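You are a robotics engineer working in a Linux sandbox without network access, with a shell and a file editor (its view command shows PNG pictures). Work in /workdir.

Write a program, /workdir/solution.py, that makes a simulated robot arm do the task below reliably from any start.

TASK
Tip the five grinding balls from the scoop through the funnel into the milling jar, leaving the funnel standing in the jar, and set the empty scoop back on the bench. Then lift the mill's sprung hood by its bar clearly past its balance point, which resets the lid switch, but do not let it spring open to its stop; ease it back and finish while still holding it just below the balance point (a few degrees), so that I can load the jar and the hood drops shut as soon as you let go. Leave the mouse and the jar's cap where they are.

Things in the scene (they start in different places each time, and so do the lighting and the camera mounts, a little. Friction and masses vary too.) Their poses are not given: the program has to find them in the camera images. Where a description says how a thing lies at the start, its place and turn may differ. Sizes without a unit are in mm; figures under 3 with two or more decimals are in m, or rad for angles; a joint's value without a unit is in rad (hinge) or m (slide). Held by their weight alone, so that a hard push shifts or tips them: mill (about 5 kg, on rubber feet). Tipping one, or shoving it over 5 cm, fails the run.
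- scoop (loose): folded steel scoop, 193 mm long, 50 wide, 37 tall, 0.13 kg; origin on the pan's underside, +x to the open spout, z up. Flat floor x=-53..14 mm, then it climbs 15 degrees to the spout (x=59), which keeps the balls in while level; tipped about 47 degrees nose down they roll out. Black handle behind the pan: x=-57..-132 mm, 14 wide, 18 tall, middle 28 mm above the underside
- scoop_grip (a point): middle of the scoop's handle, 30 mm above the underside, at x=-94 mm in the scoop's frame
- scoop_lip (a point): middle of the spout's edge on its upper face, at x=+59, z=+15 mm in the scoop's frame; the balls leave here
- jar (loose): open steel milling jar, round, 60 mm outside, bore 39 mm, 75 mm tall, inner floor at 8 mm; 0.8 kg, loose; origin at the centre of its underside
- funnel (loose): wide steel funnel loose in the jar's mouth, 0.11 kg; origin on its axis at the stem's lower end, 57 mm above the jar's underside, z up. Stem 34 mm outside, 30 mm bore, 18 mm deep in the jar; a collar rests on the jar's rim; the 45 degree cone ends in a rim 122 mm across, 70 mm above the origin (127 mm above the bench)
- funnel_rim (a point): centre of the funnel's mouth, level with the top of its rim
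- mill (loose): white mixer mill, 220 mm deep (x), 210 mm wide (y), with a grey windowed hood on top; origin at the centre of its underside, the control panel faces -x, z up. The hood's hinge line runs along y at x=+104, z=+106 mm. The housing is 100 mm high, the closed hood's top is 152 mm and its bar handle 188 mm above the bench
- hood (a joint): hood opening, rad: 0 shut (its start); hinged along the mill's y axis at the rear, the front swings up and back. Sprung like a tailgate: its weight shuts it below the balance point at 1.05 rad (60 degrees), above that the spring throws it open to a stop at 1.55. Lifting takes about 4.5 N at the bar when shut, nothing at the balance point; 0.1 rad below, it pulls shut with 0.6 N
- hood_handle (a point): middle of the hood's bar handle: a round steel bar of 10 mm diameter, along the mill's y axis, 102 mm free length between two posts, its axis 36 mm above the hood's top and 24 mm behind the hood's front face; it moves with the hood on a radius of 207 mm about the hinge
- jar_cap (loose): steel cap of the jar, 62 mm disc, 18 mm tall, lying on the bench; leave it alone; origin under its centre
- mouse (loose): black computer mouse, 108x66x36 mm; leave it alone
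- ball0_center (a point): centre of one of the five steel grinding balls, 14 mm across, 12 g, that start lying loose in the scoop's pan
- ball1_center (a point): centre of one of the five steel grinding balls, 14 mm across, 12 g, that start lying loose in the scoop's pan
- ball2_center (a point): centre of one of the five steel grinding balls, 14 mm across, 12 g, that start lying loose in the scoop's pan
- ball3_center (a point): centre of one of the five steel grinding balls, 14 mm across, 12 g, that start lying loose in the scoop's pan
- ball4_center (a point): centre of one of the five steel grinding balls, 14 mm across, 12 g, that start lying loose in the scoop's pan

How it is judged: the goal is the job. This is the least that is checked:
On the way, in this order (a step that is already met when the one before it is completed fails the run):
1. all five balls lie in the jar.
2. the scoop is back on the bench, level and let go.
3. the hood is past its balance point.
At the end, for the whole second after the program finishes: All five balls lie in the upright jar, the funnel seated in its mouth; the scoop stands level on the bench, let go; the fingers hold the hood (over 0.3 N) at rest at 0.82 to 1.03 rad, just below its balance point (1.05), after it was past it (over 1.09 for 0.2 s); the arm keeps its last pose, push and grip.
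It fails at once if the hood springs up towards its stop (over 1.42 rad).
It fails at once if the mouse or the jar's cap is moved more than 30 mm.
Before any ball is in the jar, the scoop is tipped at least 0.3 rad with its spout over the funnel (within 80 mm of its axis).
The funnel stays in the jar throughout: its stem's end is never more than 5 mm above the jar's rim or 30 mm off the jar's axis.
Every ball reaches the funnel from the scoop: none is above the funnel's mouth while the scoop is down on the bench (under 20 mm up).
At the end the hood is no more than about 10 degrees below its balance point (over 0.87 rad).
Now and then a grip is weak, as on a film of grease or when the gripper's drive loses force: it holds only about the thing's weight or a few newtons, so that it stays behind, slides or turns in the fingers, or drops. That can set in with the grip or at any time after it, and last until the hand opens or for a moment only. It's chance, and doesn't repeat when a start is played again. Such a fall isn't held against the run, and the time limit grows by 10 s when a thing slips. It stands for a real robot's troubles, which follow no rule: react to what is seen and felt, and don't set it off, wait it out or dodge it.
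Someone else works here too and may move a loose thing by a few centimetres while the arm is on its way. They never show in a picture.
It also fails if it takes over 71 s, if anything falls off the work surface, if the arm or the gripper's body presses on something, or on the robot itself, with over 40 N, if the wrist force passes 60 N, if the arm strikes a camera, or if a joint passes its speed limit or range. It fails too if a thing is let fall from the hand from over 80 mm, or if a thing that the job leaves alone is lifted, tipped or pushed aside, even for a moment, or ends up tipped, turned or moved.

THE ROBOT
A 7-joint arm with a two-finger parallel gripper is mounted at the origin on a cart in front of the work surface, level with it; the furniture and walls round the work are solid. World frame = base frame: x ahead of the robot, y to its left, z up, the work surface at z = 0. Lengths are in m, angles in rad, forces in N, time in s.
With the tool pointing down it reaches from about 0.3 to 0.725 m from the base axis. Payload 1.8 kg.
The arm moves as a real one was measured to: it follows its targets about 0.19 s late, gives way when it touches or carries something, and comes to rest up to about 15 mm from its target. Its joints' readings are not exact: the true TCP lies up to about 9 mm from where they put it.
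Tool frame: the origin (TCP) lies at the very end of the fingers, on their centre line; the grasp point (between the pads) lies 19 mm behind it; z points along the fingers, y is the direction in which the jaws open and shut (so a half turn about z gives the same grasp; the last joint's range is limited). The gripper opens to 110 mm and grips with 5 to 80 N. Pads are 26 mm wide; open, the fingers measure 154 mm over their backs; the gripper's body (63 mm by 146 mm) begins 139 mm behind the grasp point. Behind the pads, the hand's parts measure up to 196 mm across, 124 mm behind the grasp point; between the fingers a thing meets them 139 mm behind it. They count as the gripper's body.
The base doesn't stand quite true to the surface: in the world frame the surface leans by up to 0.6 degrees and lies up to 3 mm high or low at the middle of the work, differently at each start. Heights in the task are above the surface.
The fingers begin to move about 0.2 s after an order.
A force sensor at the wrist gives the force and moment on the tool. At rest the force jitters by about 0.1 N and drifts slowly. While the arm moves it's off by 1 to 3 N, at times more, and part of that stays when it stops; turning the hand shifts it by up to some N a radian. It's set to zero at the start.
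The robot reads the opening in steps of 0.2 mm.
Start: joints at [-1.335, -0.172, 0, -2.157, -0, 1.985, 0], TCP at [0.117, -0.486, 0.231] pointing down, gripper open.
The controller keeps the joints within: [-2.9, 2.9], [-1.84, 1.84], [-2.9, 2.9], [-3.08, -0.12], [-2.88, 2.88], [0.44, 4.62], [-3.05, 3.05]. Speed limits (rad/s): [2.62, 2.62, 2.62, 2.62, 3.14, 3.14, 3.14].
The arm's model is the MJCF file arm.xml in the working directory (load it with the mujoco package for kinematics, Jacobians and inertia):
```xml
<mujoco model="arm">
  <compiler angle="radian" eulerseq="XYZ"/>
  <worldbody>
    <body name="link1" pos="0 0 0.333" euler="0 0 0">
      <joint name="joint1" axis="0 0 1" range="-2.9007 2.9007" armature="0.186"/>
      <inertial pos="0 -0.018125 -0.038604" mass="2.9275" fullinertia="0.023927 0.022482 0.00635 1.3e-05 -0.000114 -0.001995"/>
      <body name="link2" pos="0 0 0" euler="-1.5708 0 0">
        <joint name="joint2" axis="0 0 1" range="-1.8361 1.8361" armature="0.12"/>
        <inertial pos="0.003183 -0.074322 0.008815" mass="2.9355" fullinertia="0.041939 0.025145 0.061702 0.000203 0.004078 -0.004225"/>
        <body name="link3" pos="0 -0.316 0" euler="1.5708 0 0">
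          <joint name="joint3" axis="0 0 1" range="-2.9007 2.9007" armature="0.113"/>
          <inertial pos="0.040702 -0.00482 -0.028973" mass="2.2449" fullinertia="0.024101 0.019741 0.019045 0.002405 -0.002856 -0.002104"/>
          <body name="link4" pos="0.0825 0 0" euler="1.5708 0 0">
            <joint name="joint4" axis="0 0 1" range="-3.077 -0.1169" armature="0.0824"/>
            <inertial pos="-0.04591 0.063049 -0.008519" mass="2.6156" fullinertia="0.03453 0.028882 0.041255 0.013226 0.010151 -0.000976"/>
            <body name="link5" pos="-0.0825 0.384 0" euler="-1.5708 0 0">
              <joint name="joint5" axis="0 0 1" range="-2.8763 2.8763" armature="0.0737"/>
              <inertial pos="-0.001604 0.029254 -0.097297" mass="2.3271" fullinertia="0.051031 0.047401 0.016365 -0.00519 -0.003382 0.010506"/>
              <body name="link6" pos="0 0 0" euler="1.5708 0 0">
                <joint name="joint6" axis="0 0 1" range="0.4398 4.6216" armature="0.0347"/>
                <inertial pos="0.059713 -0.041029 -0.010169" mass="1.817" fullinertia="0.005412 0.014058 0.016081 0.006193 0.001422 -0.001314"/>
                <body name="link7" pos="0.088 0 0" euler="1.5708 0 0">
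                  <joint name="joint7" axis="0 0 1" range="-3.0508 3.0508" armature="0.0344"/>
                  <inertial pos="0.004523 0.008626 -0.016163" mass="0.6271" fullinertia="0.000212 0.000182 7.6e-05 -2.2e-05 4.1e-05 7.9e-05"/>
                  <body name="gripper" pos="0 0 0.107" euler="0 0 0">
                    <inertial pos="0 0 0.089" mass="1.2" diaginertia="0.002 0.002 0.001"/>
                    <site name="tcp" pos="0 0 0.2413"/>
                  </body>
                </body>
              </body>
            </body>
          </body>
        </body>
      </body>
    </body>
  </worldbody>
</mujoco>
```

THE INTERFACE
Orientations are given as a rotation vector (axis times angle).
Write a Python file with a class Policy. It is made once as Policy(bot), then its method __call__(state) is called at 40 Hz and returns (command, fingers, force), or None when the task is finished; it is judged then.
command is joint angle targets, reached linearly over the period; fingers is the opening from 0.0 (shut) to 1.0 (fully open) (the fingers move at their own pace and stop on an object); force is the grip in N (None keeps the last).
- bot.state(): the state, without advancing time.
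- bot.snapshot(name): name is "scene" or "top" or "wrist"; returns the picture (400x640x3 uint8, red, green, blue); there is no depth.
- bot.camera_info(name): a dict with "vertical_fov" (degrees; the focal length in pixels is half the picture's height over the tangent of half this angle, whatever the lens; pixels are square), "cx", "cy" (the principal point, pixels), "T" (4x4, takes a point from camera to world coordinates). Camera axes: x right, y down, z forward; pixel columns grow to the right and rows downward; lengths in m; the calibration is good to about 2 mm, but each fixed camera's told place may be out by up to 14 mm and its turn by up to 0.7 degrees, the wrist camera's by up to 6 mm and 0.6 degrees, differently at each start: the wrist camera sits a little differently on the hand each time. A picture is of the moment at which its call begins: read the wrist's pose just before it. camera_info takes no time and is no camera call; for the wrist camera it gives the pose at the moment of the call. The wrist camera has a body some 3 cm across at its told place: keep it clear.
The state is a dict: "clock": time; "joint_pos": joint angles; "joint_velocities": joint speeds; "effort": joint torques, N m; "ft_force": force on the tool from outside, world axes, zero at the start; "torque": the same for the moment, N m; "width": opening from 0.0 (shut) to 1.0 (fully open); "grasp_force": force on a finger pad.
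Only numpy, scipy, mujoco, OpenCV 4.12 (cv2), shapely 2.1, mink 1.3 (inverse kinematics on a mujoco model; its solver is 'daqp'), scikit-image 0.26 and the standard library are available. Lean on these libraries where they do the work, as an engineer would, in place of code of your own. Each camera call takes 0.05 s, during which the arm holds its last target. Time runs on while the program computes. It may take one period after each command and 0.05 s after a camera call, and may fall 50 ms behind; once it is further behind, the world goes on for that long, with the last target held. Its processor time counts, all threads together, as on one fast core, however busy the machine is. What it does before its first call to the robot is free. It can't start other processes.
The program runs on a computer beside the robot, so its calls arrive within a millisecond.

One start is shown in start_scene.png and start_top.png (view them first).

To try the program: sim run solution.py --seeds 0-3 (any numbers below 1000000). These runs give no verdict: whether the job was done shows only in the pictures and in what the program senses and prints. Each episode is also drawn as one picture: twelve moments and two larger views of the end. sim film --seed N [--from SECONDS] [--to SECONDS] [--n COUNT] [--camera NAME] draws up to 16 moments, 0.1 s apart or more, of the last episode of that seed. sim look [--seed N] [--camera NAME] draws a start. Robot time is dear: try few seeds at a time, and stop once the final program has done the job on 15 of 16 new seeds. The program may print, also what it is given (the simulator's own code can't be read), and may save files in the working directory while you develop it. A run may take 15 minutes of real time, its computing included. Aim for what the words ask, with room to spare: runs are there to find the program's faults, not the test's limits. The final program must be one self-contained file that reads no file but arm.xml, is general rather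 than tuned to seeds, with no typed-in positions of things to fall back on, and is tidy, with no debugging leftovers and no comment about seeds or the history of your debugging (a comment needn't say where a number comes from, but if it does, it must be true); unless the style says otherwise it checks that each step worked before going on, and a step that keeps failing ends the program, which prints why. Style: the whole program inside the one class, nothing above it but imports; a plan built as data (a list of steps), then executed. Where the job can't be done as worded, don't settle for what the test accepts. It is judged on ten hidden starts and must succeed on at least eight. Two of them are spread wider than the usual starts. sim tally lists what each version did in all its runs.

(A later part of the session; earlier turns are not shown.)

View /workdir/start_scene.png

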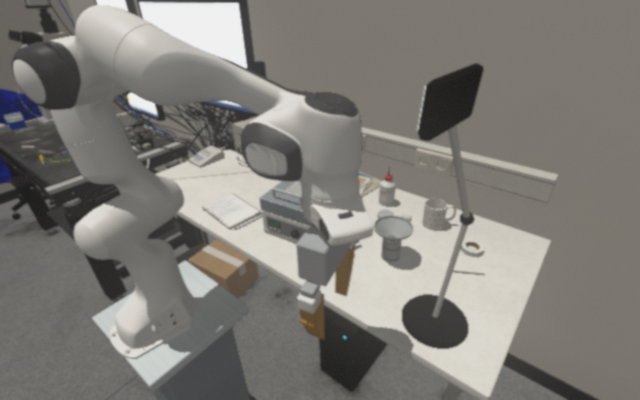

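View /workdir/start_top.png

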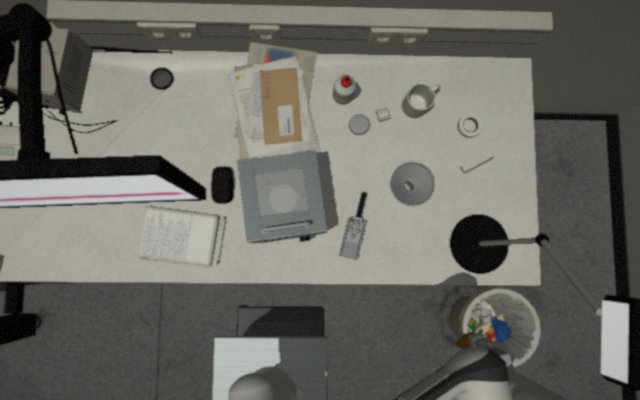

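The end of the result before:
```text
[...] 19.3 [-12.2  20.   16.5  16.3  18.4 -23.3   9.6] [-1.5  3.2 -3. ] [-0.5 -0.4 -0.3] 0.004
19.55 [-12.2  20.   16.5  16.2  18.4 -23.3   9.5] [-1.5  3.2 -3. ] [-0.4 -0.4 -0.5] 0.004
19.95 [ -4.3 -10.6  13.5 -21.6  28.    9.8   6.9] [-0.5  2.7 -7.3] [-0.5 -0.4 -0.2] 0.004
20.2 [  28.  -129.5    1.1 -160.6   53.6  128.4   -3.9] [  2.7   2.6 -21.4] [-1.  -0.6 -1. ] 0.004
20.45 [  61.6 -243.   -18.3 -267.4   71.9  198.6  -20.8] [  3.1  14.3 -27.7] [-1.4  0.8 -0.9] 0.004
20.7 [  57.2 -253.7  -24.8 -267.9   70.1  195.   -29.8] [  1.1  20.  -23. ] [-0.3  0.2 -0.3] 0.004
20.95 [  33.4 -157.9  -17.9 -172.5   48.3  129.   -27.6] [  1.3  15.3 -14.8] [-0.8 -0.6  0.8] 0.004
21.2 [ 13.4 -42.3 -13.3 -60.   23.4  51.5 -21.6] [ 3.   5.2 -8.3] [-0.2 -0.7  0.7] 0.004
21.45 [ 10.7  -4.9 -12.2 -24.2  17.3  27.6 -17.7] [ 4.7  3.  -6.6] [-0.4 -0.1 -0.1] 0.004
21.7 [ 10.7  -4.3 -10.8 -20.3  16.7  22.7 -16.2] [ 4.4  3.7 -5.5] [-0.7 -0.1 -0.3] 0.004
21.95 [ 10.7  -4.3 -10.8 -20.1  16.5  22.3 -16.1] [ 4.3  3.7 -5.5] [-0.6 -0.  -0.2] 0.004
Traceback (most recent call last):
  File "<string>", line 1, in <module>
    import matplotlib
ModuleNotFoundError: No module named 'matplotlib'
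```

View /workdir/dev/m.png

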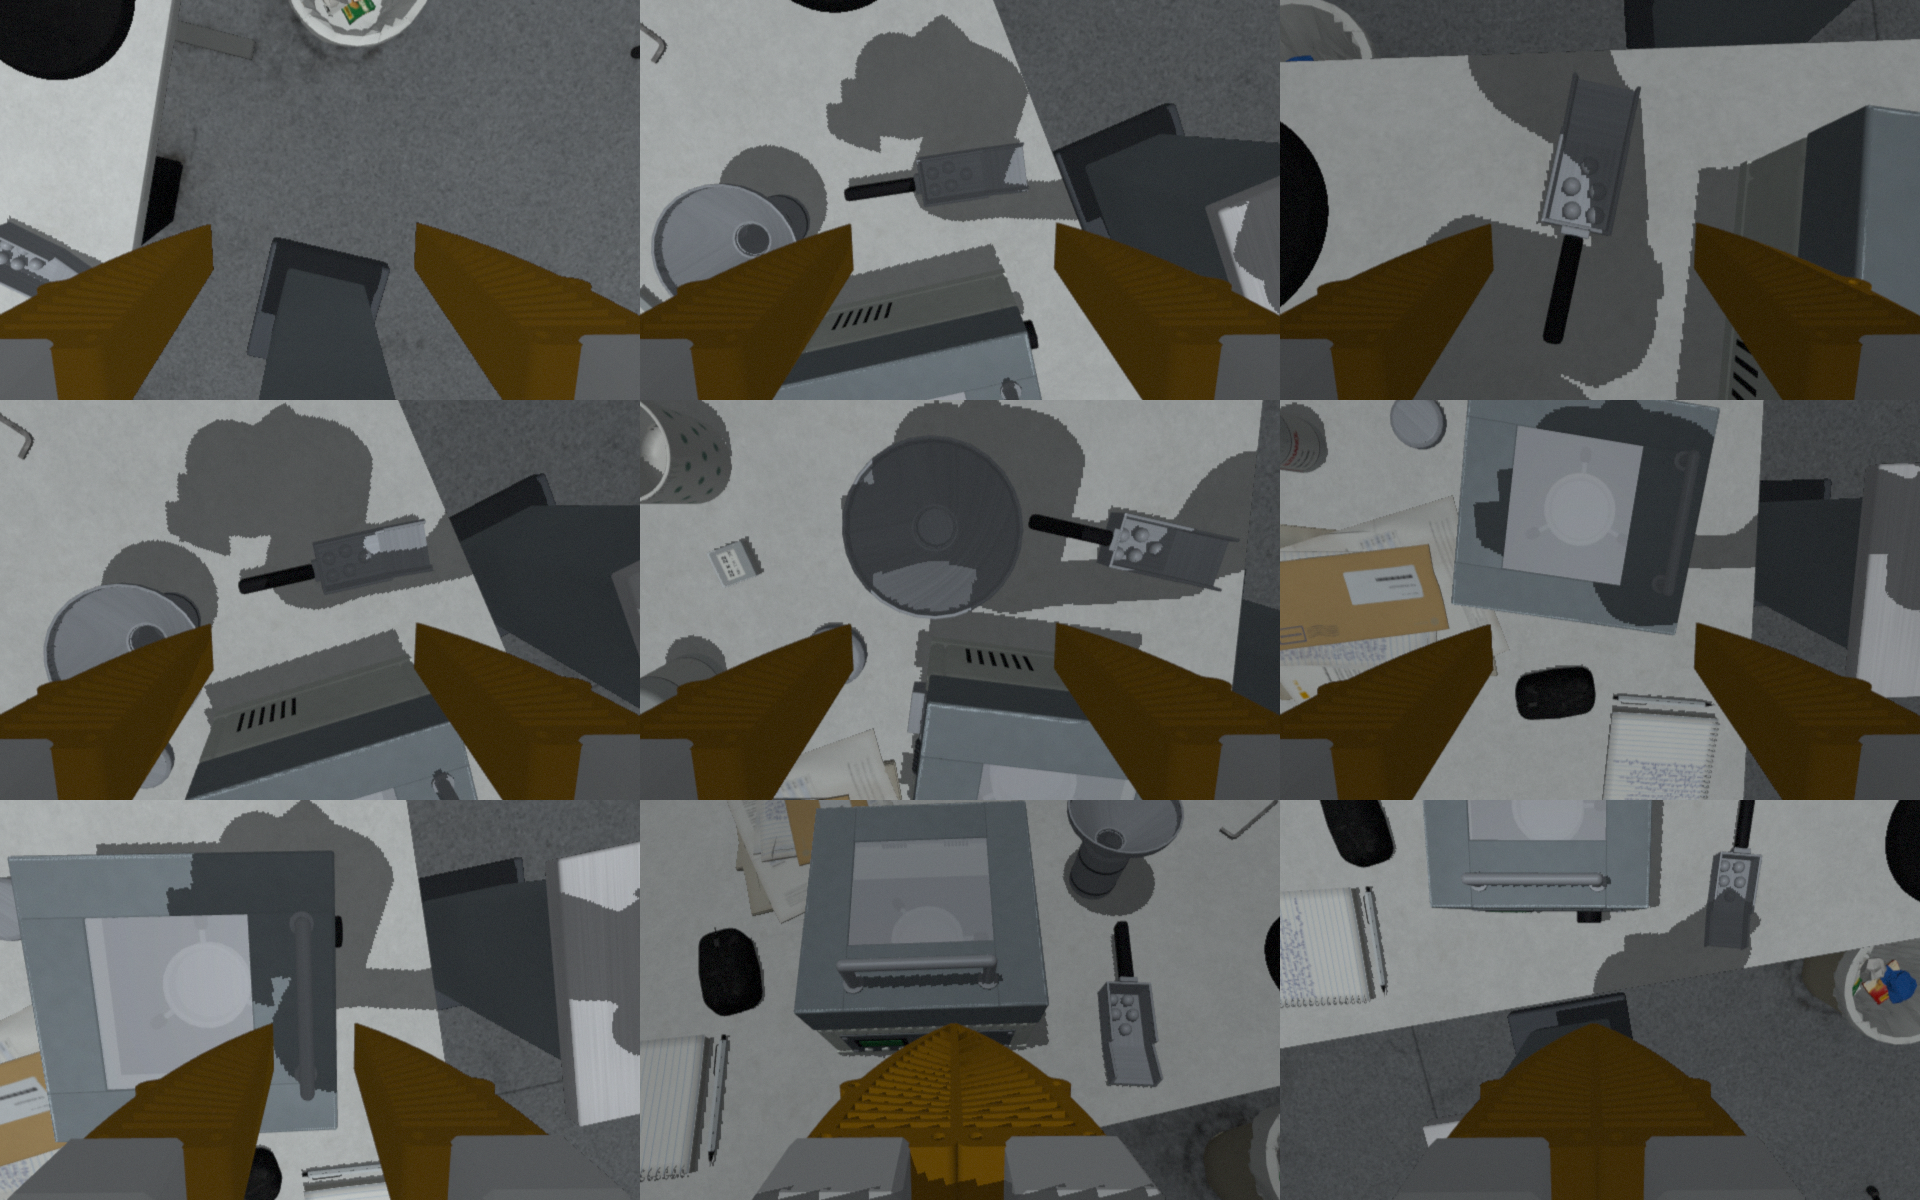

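```bash
cd /workdir; for s in 1 2 3 4 5 6 7 8 9 10 11 12 13 14 15 16 17 18 19 20 21 22 23 24; do f=$(sim look --seed $s --camera wrist | cut -d' ' -f2); cp $f dev/w$s.png; done; for s in $(seq 0 59); do f=$(sim look --seed $s --camera top | cut -d' ' -f2); cp $f dev/t$s.png; done
cat > dev/c.py <<'E'
import pickle,numpy as np,cv2
log,pics=pickle.load(open('dev/survey.pkl','rb'))
def z(i,x0,y0,w,h,k):
    im=pics[i]['wrist'][1][y0:y0+h,x0:x0+w,::-1]
    return cv2.resize(np.clip(im*1.7,0,255).astype('u1'),None,fx=k,fy=k,interpolation=2)
cv2.imwrite('dev/m.png',np.vstack([np.hstack([z(2,160,60,320,300,3),z(4,320,0,320,300,3)]),np.hstack([z(6,0,40,320,300,3),z(7,150,0,320,300,3)])]))
cv2.imwrite('dev/m3.png',np.vstack([np.hstack([cv2.imread(f'dev/w{4*i+j+1}.png')[180:330,120:520] for j in range(4)]) for i in range(6)]))
E
python dev/c.py
```

View /workdir/dev/m.png

View /workdir/dev/m2.png

View /workdir/dev/m3.png

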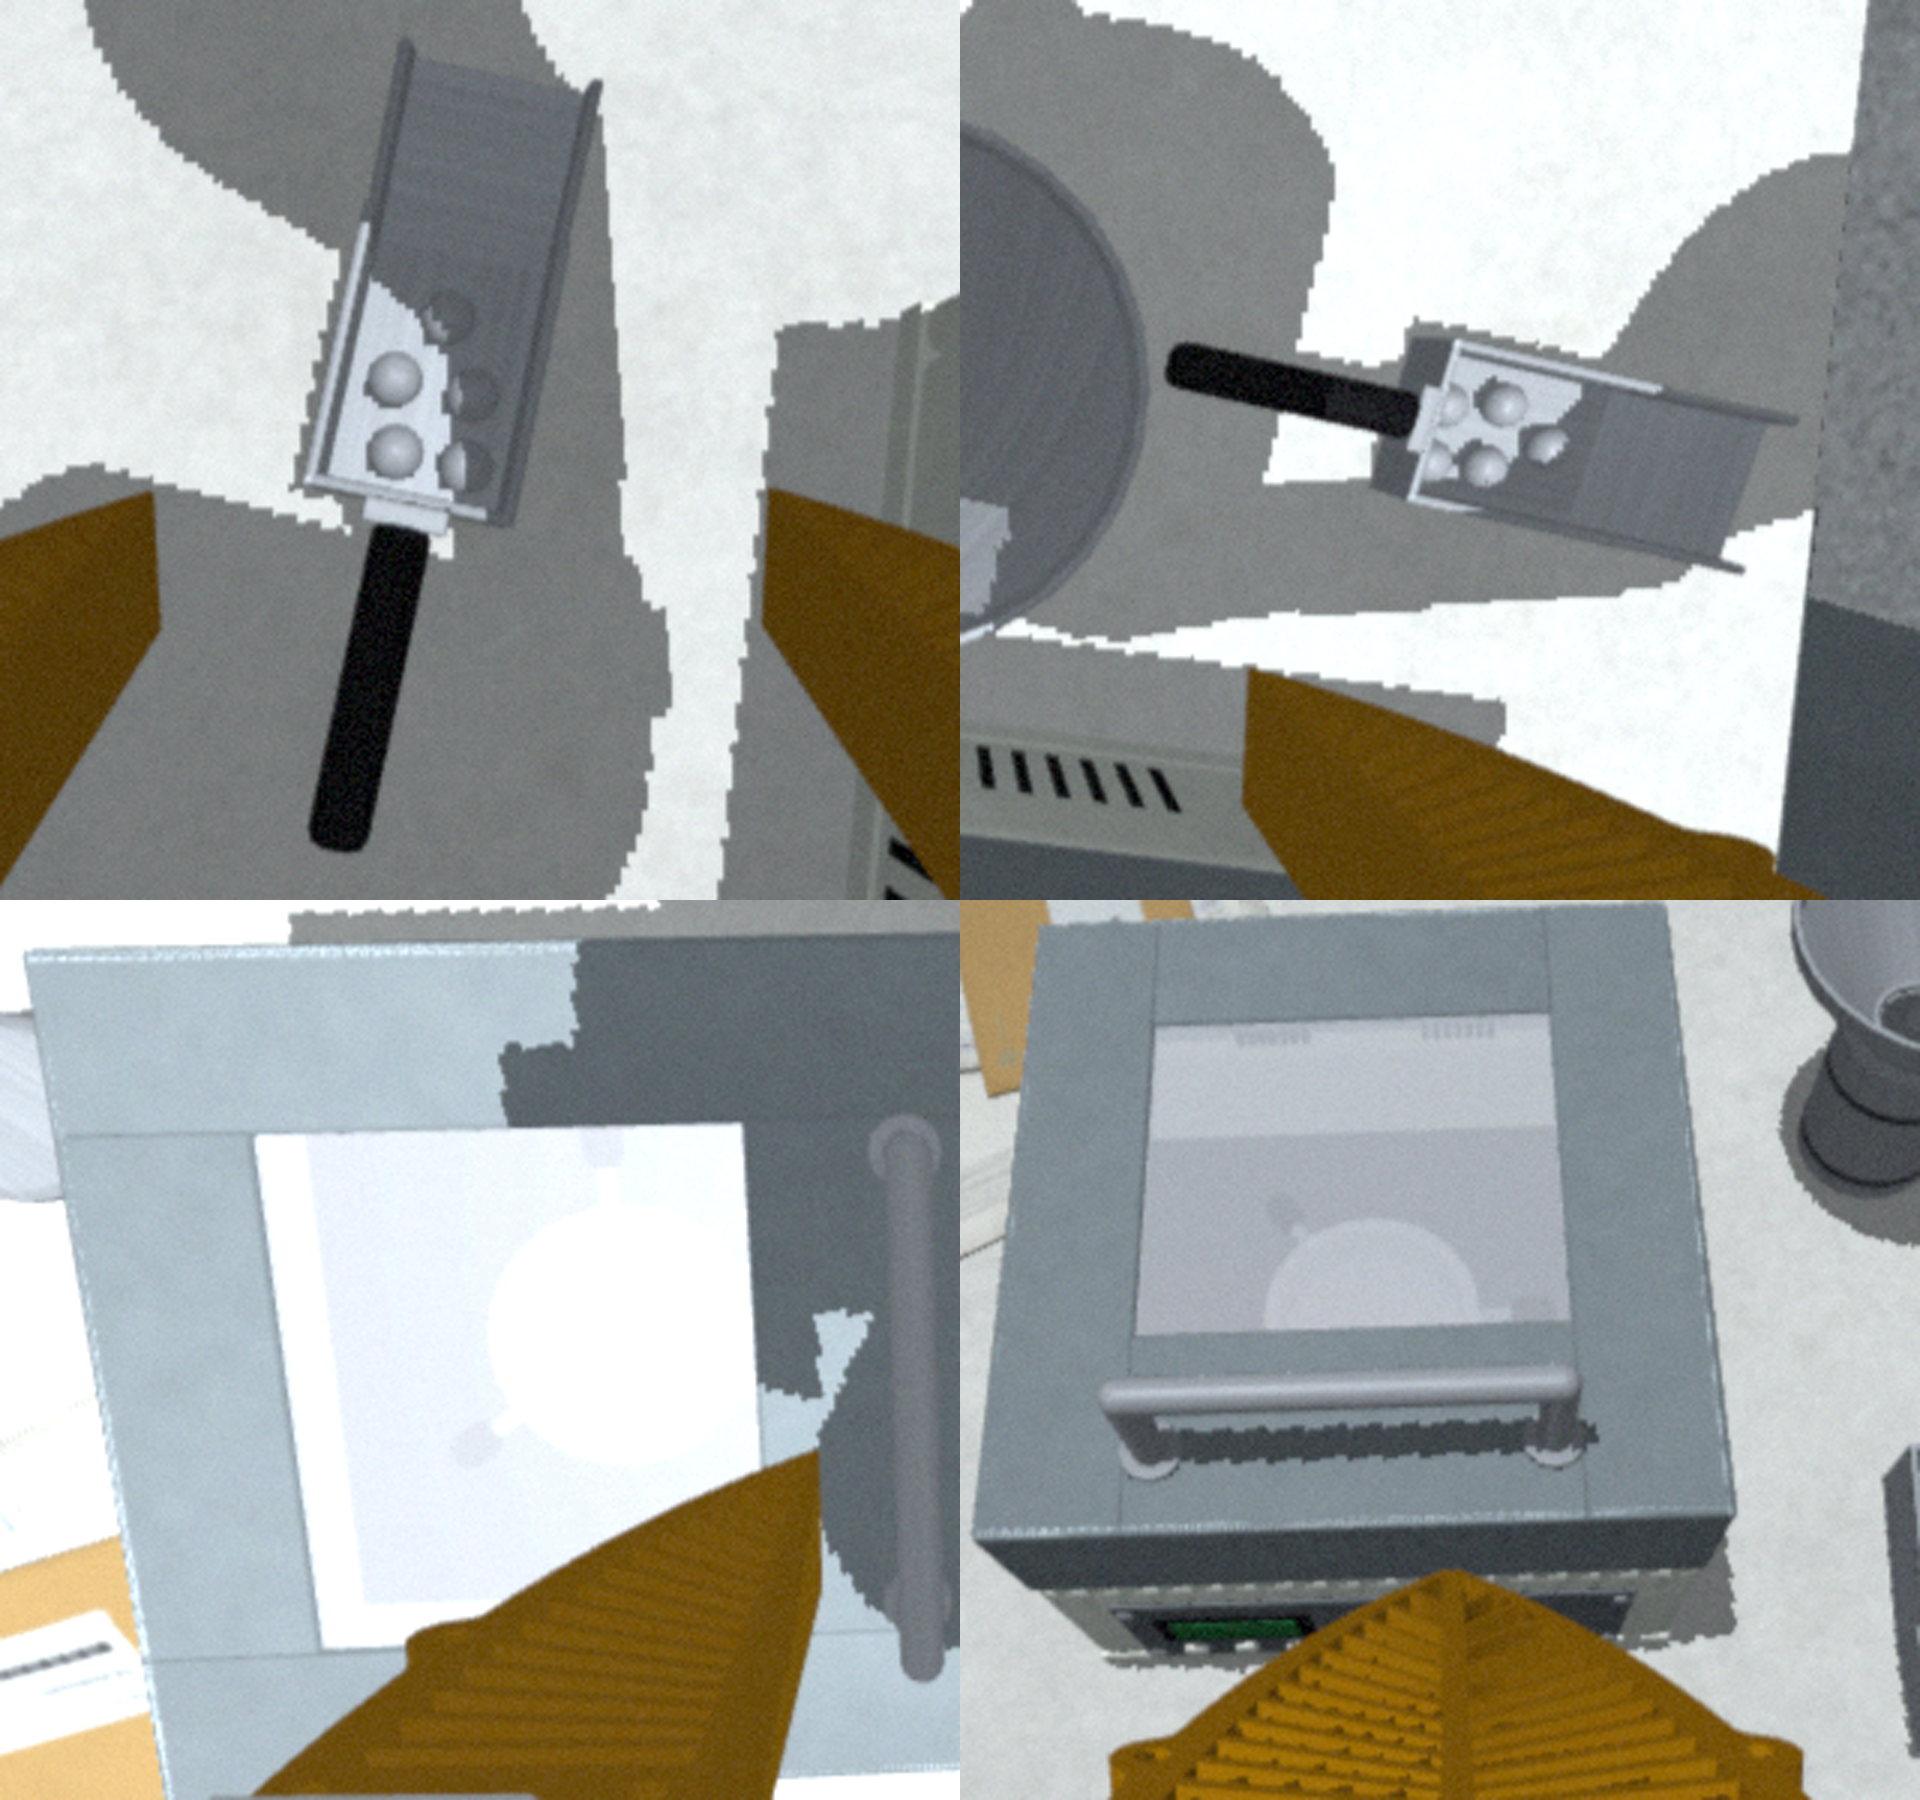

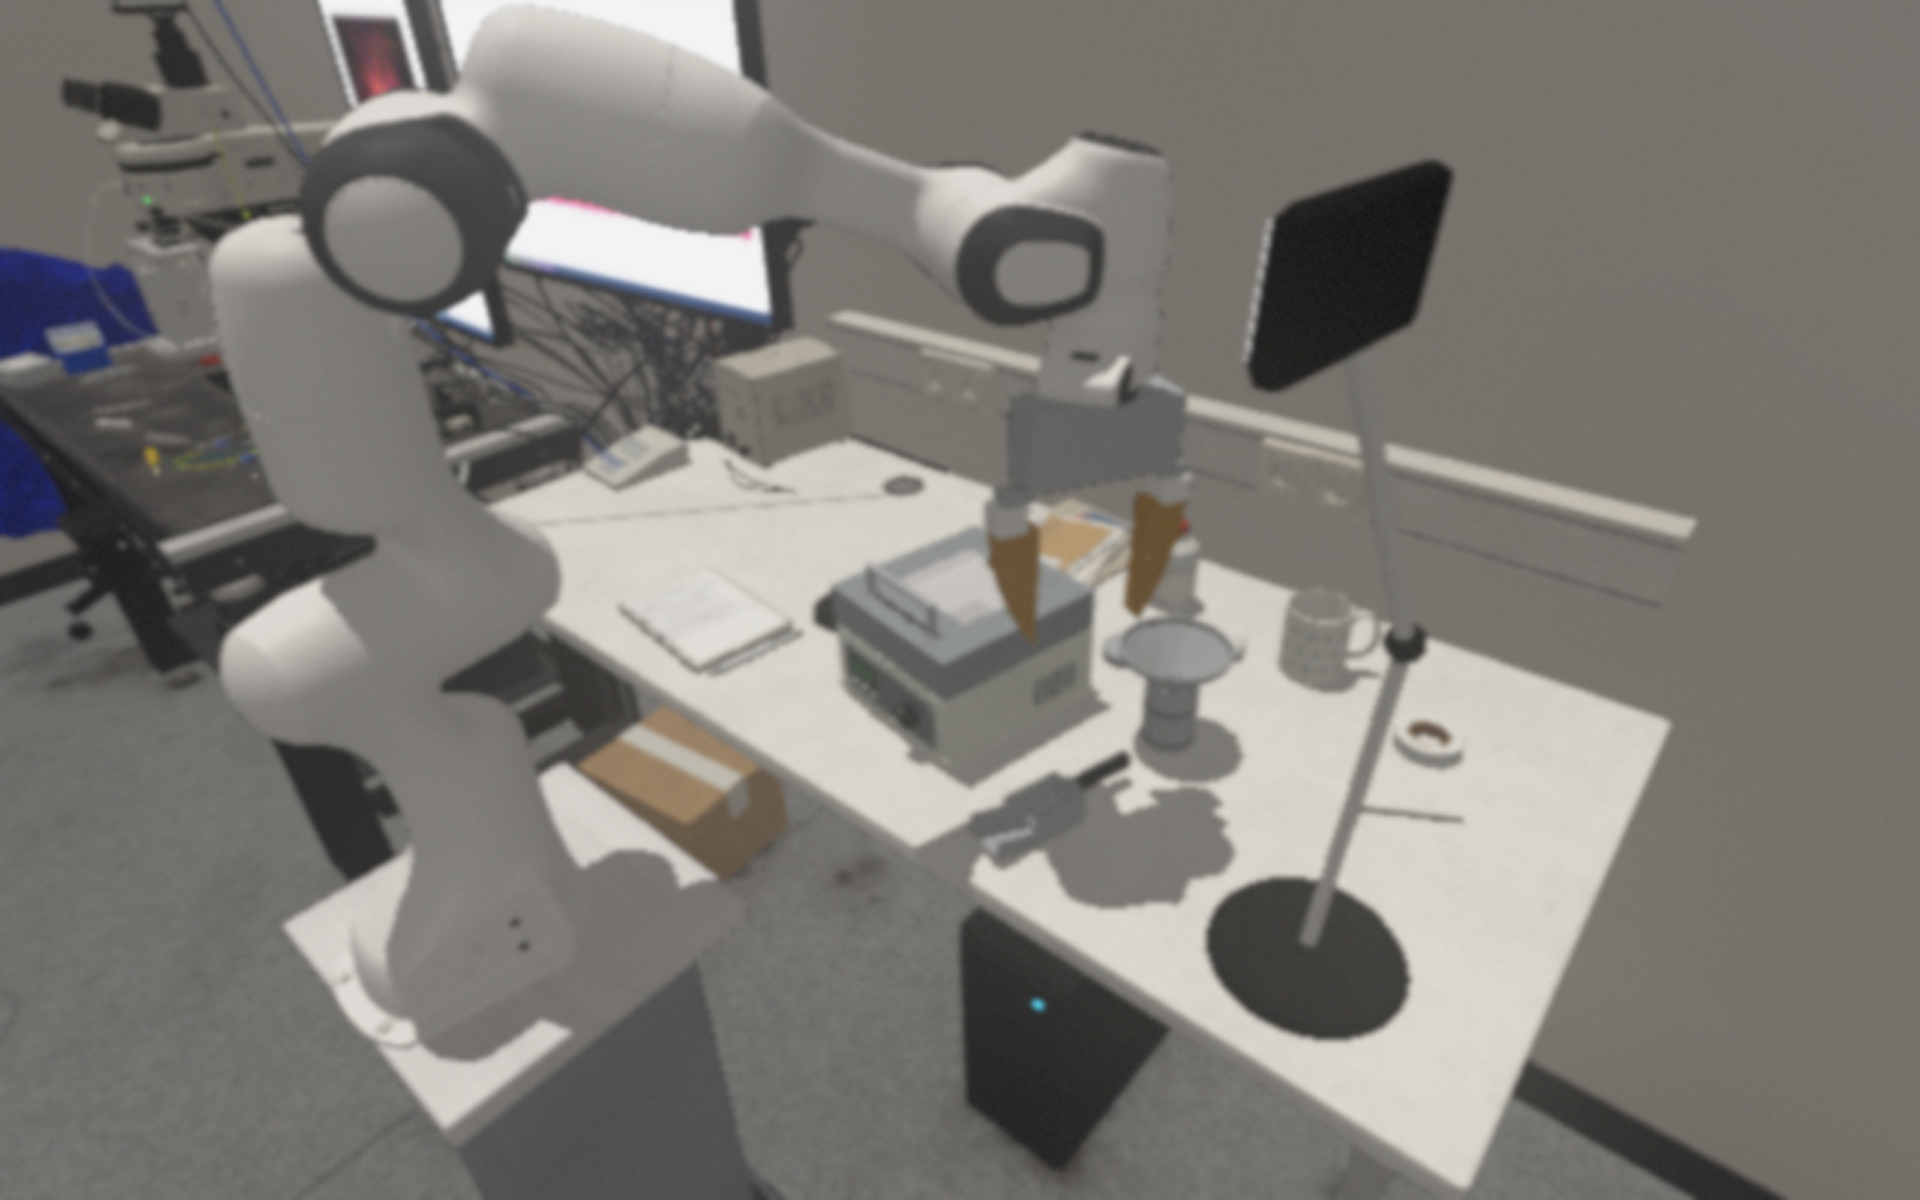

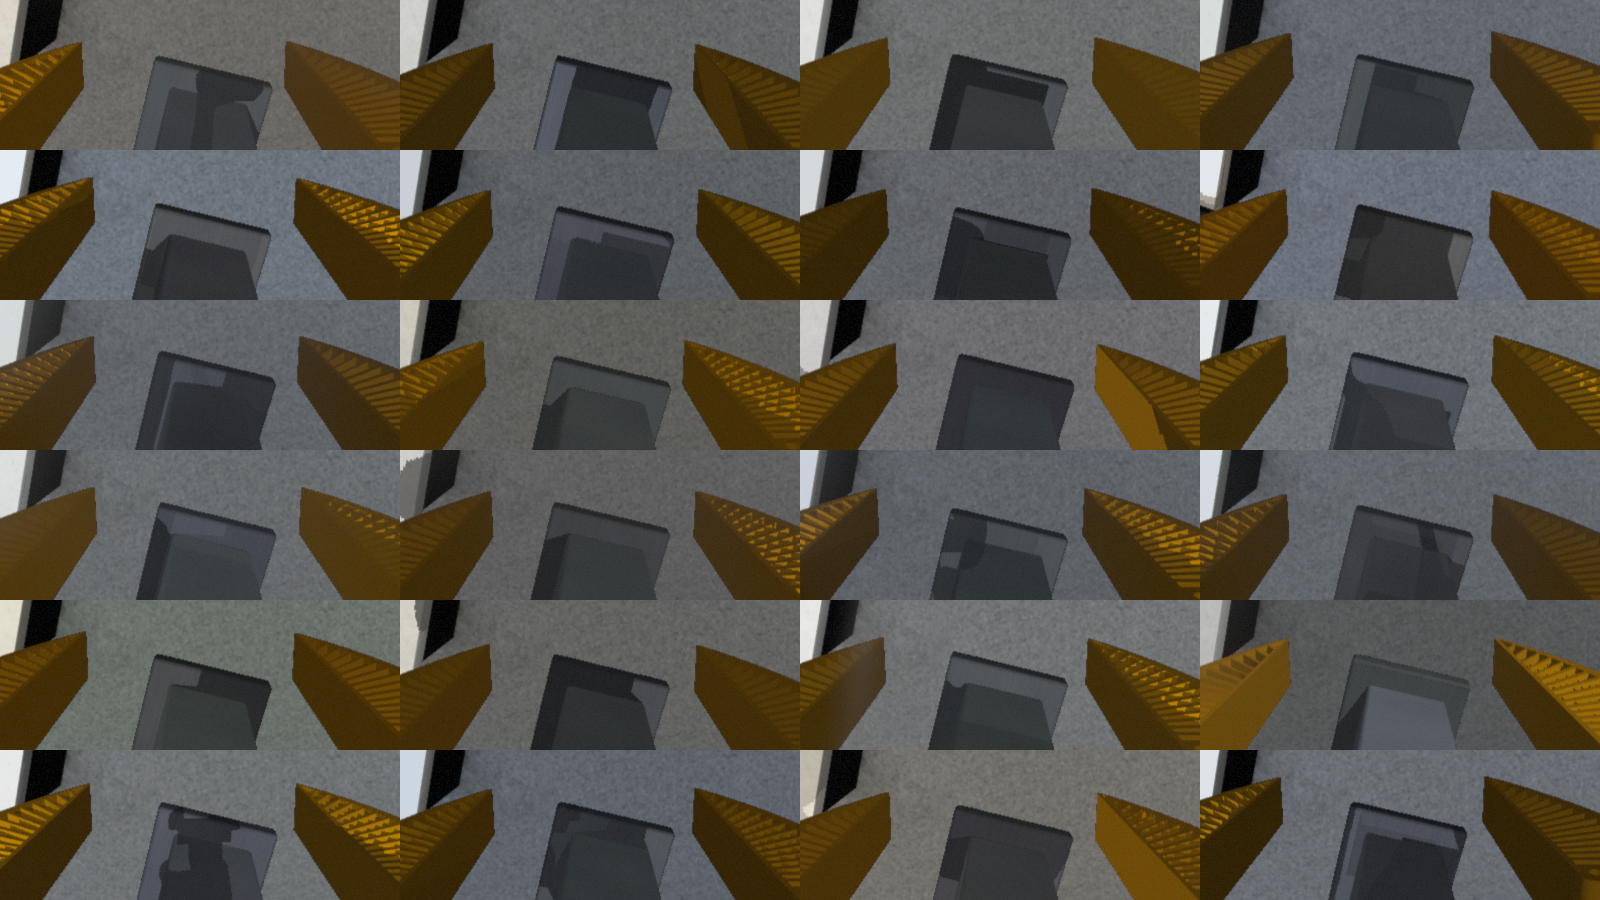

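```bash
cd /workdir; cat > dev/d.py <<'E'
import pickle,numpy as np,cv2
np.set_printoptions(precision=4,suppress=True,linewidth=170)
log,pics=pickle.load(open('dev/survey.pkl','rb'))
def ray(ci,u,v):
    f=200/np.tan(np.radians(ci['vertical_fov']/2));return ci['T'][:3,3],ci['T'][:3,:3]@[(u-ci['cx'])/f,(v-ci['cy'])/f,1]
def bp(ci,u,v,z):
    o,d=ray(ci,u,v);return o+d*(z-o[2])/d[2]
def tri(*rs):
    A=0;b=0
    for o,d in rs:
        d=d/np.linalg.norm(d);P=np.eye(3)-np.outer(d,d);A=A+P;b=b+P@o
    return np.linalg.solve(A,b)
top=pics[0]['top'][0];sc=pics[0]['scene'][0]
for n,a,b in [('lampfoot',(1492,752),(1310,942)),('knee',(1686,738),(1405,642)),('monitor low corner',(640,620),(775,325)),('bottle',(1076,262),(1178,522)),('mug',(1305,308),(1317,605)),('desk corner',(1682,882),(1410,1185))]:
    print(n,tri(ray(top,a[0]/3,a[1]/3),ray(sc,b[0]/3,b[1]/3)))
for z in (.5,.6,.7): print('head',bp(top,1880/3,920/3,z),bp(top,1880/3,1150/3,z),bp(sc,1270/3,220/3,z),bp(sc,1250/3,370/3,z), 'mon',bp(top,510/3,540/3,z))
print(tri(ray(top,1880/3,1150/3),ray(sc,1270/3,220/3)))
# mill
def frame(P):
    c=P.mean(0);x=(P[0]+P[1]-P[2]-P[3]);x/=np.linalg.norm(x);return c,np.array([x,np.cross([0,0,1],x),[0,0,1]])
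ci=pics[7]['wrist'][0];g=lambda u,v,z:bp(ci,150+(u-960)/3-.33,(v-900)/3-.33,z)
P=np.array([g(1041,926,.152),g(1667,903,.152),g(974,1538,.152),g(1735,1514,.152)]);c,R=frame(P)
print((P-c)@R.T)
for u,v,z in [(1155,1026,.152),(1549,1014,.152),(1136,1335,.152),(1570,1320,.152),(1100,1393,.188),(1580,1381,.188)]:print(R@(g(u,v,z)-c))
ci=pics[2]['wrist'][0];g=lambda u,v:ray(ci,160+u/3-.33,60+v/3-.33)
c4=pics[4]['wrist'][0];h=lambda u,v:ray(c4,320+(u-960)/3-.33,v/3-.33)
P=np.array([tri(g(*a),h(*b)) for a,b in [((407,38),(1799,421)),((599,80),(1745,571)),((308,482),(1456,343)),((508,524),(1411,497)),((400,528),(1417,416)),((337,851),(1168,363)),((500,76),(1742,492))]])
c,R=frame(P[:4]);print(P,(P-c)@R.T)
# fingertips
ci=dict(pics[0]['wrist'][0]);T=np.array([[-0.0008,-0.9788,-0.2047,0.0668],[1,-0.0009,0.0003,0.0012],[-0.0005,-0.2047,0.9788,-0.2218],[0,0,0,1]]);ci['T']=T
out=[]
for s in range(1,25):
    im=cv2.GaussianBlur(cv2.imread(f'dev/w{s}.png')[...,::-1].astype('f4'),(0,0),.7)
    m=(im[...,0]>1.5*im[...,2]+6).astype('u1');m[:170]=0
    m=cv2.morphologyEx(m,cv2.MORPH_OPEN,np.ones((3,3)))
    v,u=np.nonzero(m);r=[]
    for sg in(-1,1):
        k=sg*(u-314)>0;uu,vv=u[k],v[k];t=vv.min()
        e=np.mean([ (sg*uu[vv==y]).min() for y in range(t+8,t+38)])*sg-sg*.5
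        r+=[*bp(ci,e,t+23,0)[1:2],bp(ci,e,t,0)[0]]
    out.append(r)
out=np.array(out)*1e3;print(np.c_[out,out[:,2]-out[:,0]].round(1),out.mean(0))
E
python dev/d.py
```

```text
lampfoot [ 0.4238 -0.6035  0.0112]
knee [ 0.4238 -0.6273  0.3433]
monitor low corner [0.5042 0.1217 0.426 ]
bottle [ 0.869  -0.2048  0.122 ]
mug [ 0.8335 -0.4194  0.0908]
desk corner [ 0.2902 -0.7642 -0.0035]
head [ 0.3052 -0.6603  0.5   ] [ 0.1695 -0.6483  0.5   ] [ 0.9295 -0.26    0.5   ] [ 0.4681 -0.4694  0.5   ] mon [0.5454 0.1919 0.5   ]
head [ 0.3133 -0.5999  0.6   ] [ 0.1921 -0.5892  0.6   ] [ 0.4992 -0.4578  0.6   ] [ 0.2084 -0.5898  0.6   ] mon [0.5279 0.1615 0.6   ]
head [ 0.3215 -0.5395  0.7   ] [ 0.2148 -0.53    0.7   ] [ 0.069  -0.6556  0.7   ] [-0.0513 -0.7102  0.7   ] mon [0.5105 0.1311 0.7   ]
[ 0.2118 -0.5724  0.6585]
[[ 0.1106  0.1066  0.    ]
 [ 0.1112 -0.1066  0.    ]
 [-0.1108  0.1055  0.    ]
 [-0.111  -0.1055  0.    ]]
[0.066  0.0652 0.    ]
[ 0.0654 -0.0639  0.    ]
[-0.0486  0.0643  0.    ]
[-0.0484 -0.0637  0.    ]
[-0.0854  0.0623  0.036 ]
[-0.0865 -0.0614  0.036 ]
[[ 0.3469 -0.3301  0.0495]
 [ 0.3577 -0.2863  0.0473]
 [ 0.4465 -0.357   0.0488]
 [ 0.4579 -0.3132  0.0478]
 [ 0.4577 -0.337   0.0504]
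 [ 0.528  -0.355   0.0422]
 [ 0.3499 -0.3078  0.0307]] [[ 0.0513  0.0225  0.0012]
 [ 0.0522 -0.0225 -0.0011]
 [-0.0519  0.0227  0.0005]
 [-0.0516 -0.0227 -0.0005]
 [-0.0575  0.0005  0.002 ]
 [-0.1301 -0.0004 -0.0061]
 [ 0.0541  0.0002 -0.0176]]
[[-60.2   8.7  51.7   8.5 111.9]
 [-54.5   7.5  56.7   6.9 111.3]
 [-56.6  10.3  56.2  10.8 112.7]
 [-55.1  13.1  54.7  13.6 109.7]
 [-54.   16.5  56.8  15.8 110.7]
 [-55.3   9.2  58.5   9.7 113.8]
 [-57.9   9.8  54.7  10.2 112.7]
 [-58.    9.8  54.4   9.1 112.4]
 [-54.   10.9  59.   10.8 113. ]
 [-59.1   8.7  50.5   9.1 109.5]
 [-52.7   7.5  57.2   6.9 109.9]
 [-58.   12.   55.8  11.9 113.9]
 [-53.   10.9  60.   10.8 112.9]
 [-55.1   8.6  57.    8.5 112.1]
 [-63.1   9.8  50.9  10.2 114. ]
 [-57.7   7.   56.    6.3 113.7]
 [-57.3  14.2  56.1  13.  113.4]
 [-55.8   7.   57.5   6.3 113.3]
 [-59.3  10.3  52.6   9.7 111.9]
 [-56.3  10.3  56.3  10.8 112.6]
 [-55.8  13.1  56.9  13.  112.7]
 [-54.5   9.8  56.2  10.2 110.7]
 [-55.9   8.1  57.4   7.4 113.3]
 [-60.6  16.5  50.5  16.9 111.1]] [-56.6536  10.3978  55.5713  10.2711]
```

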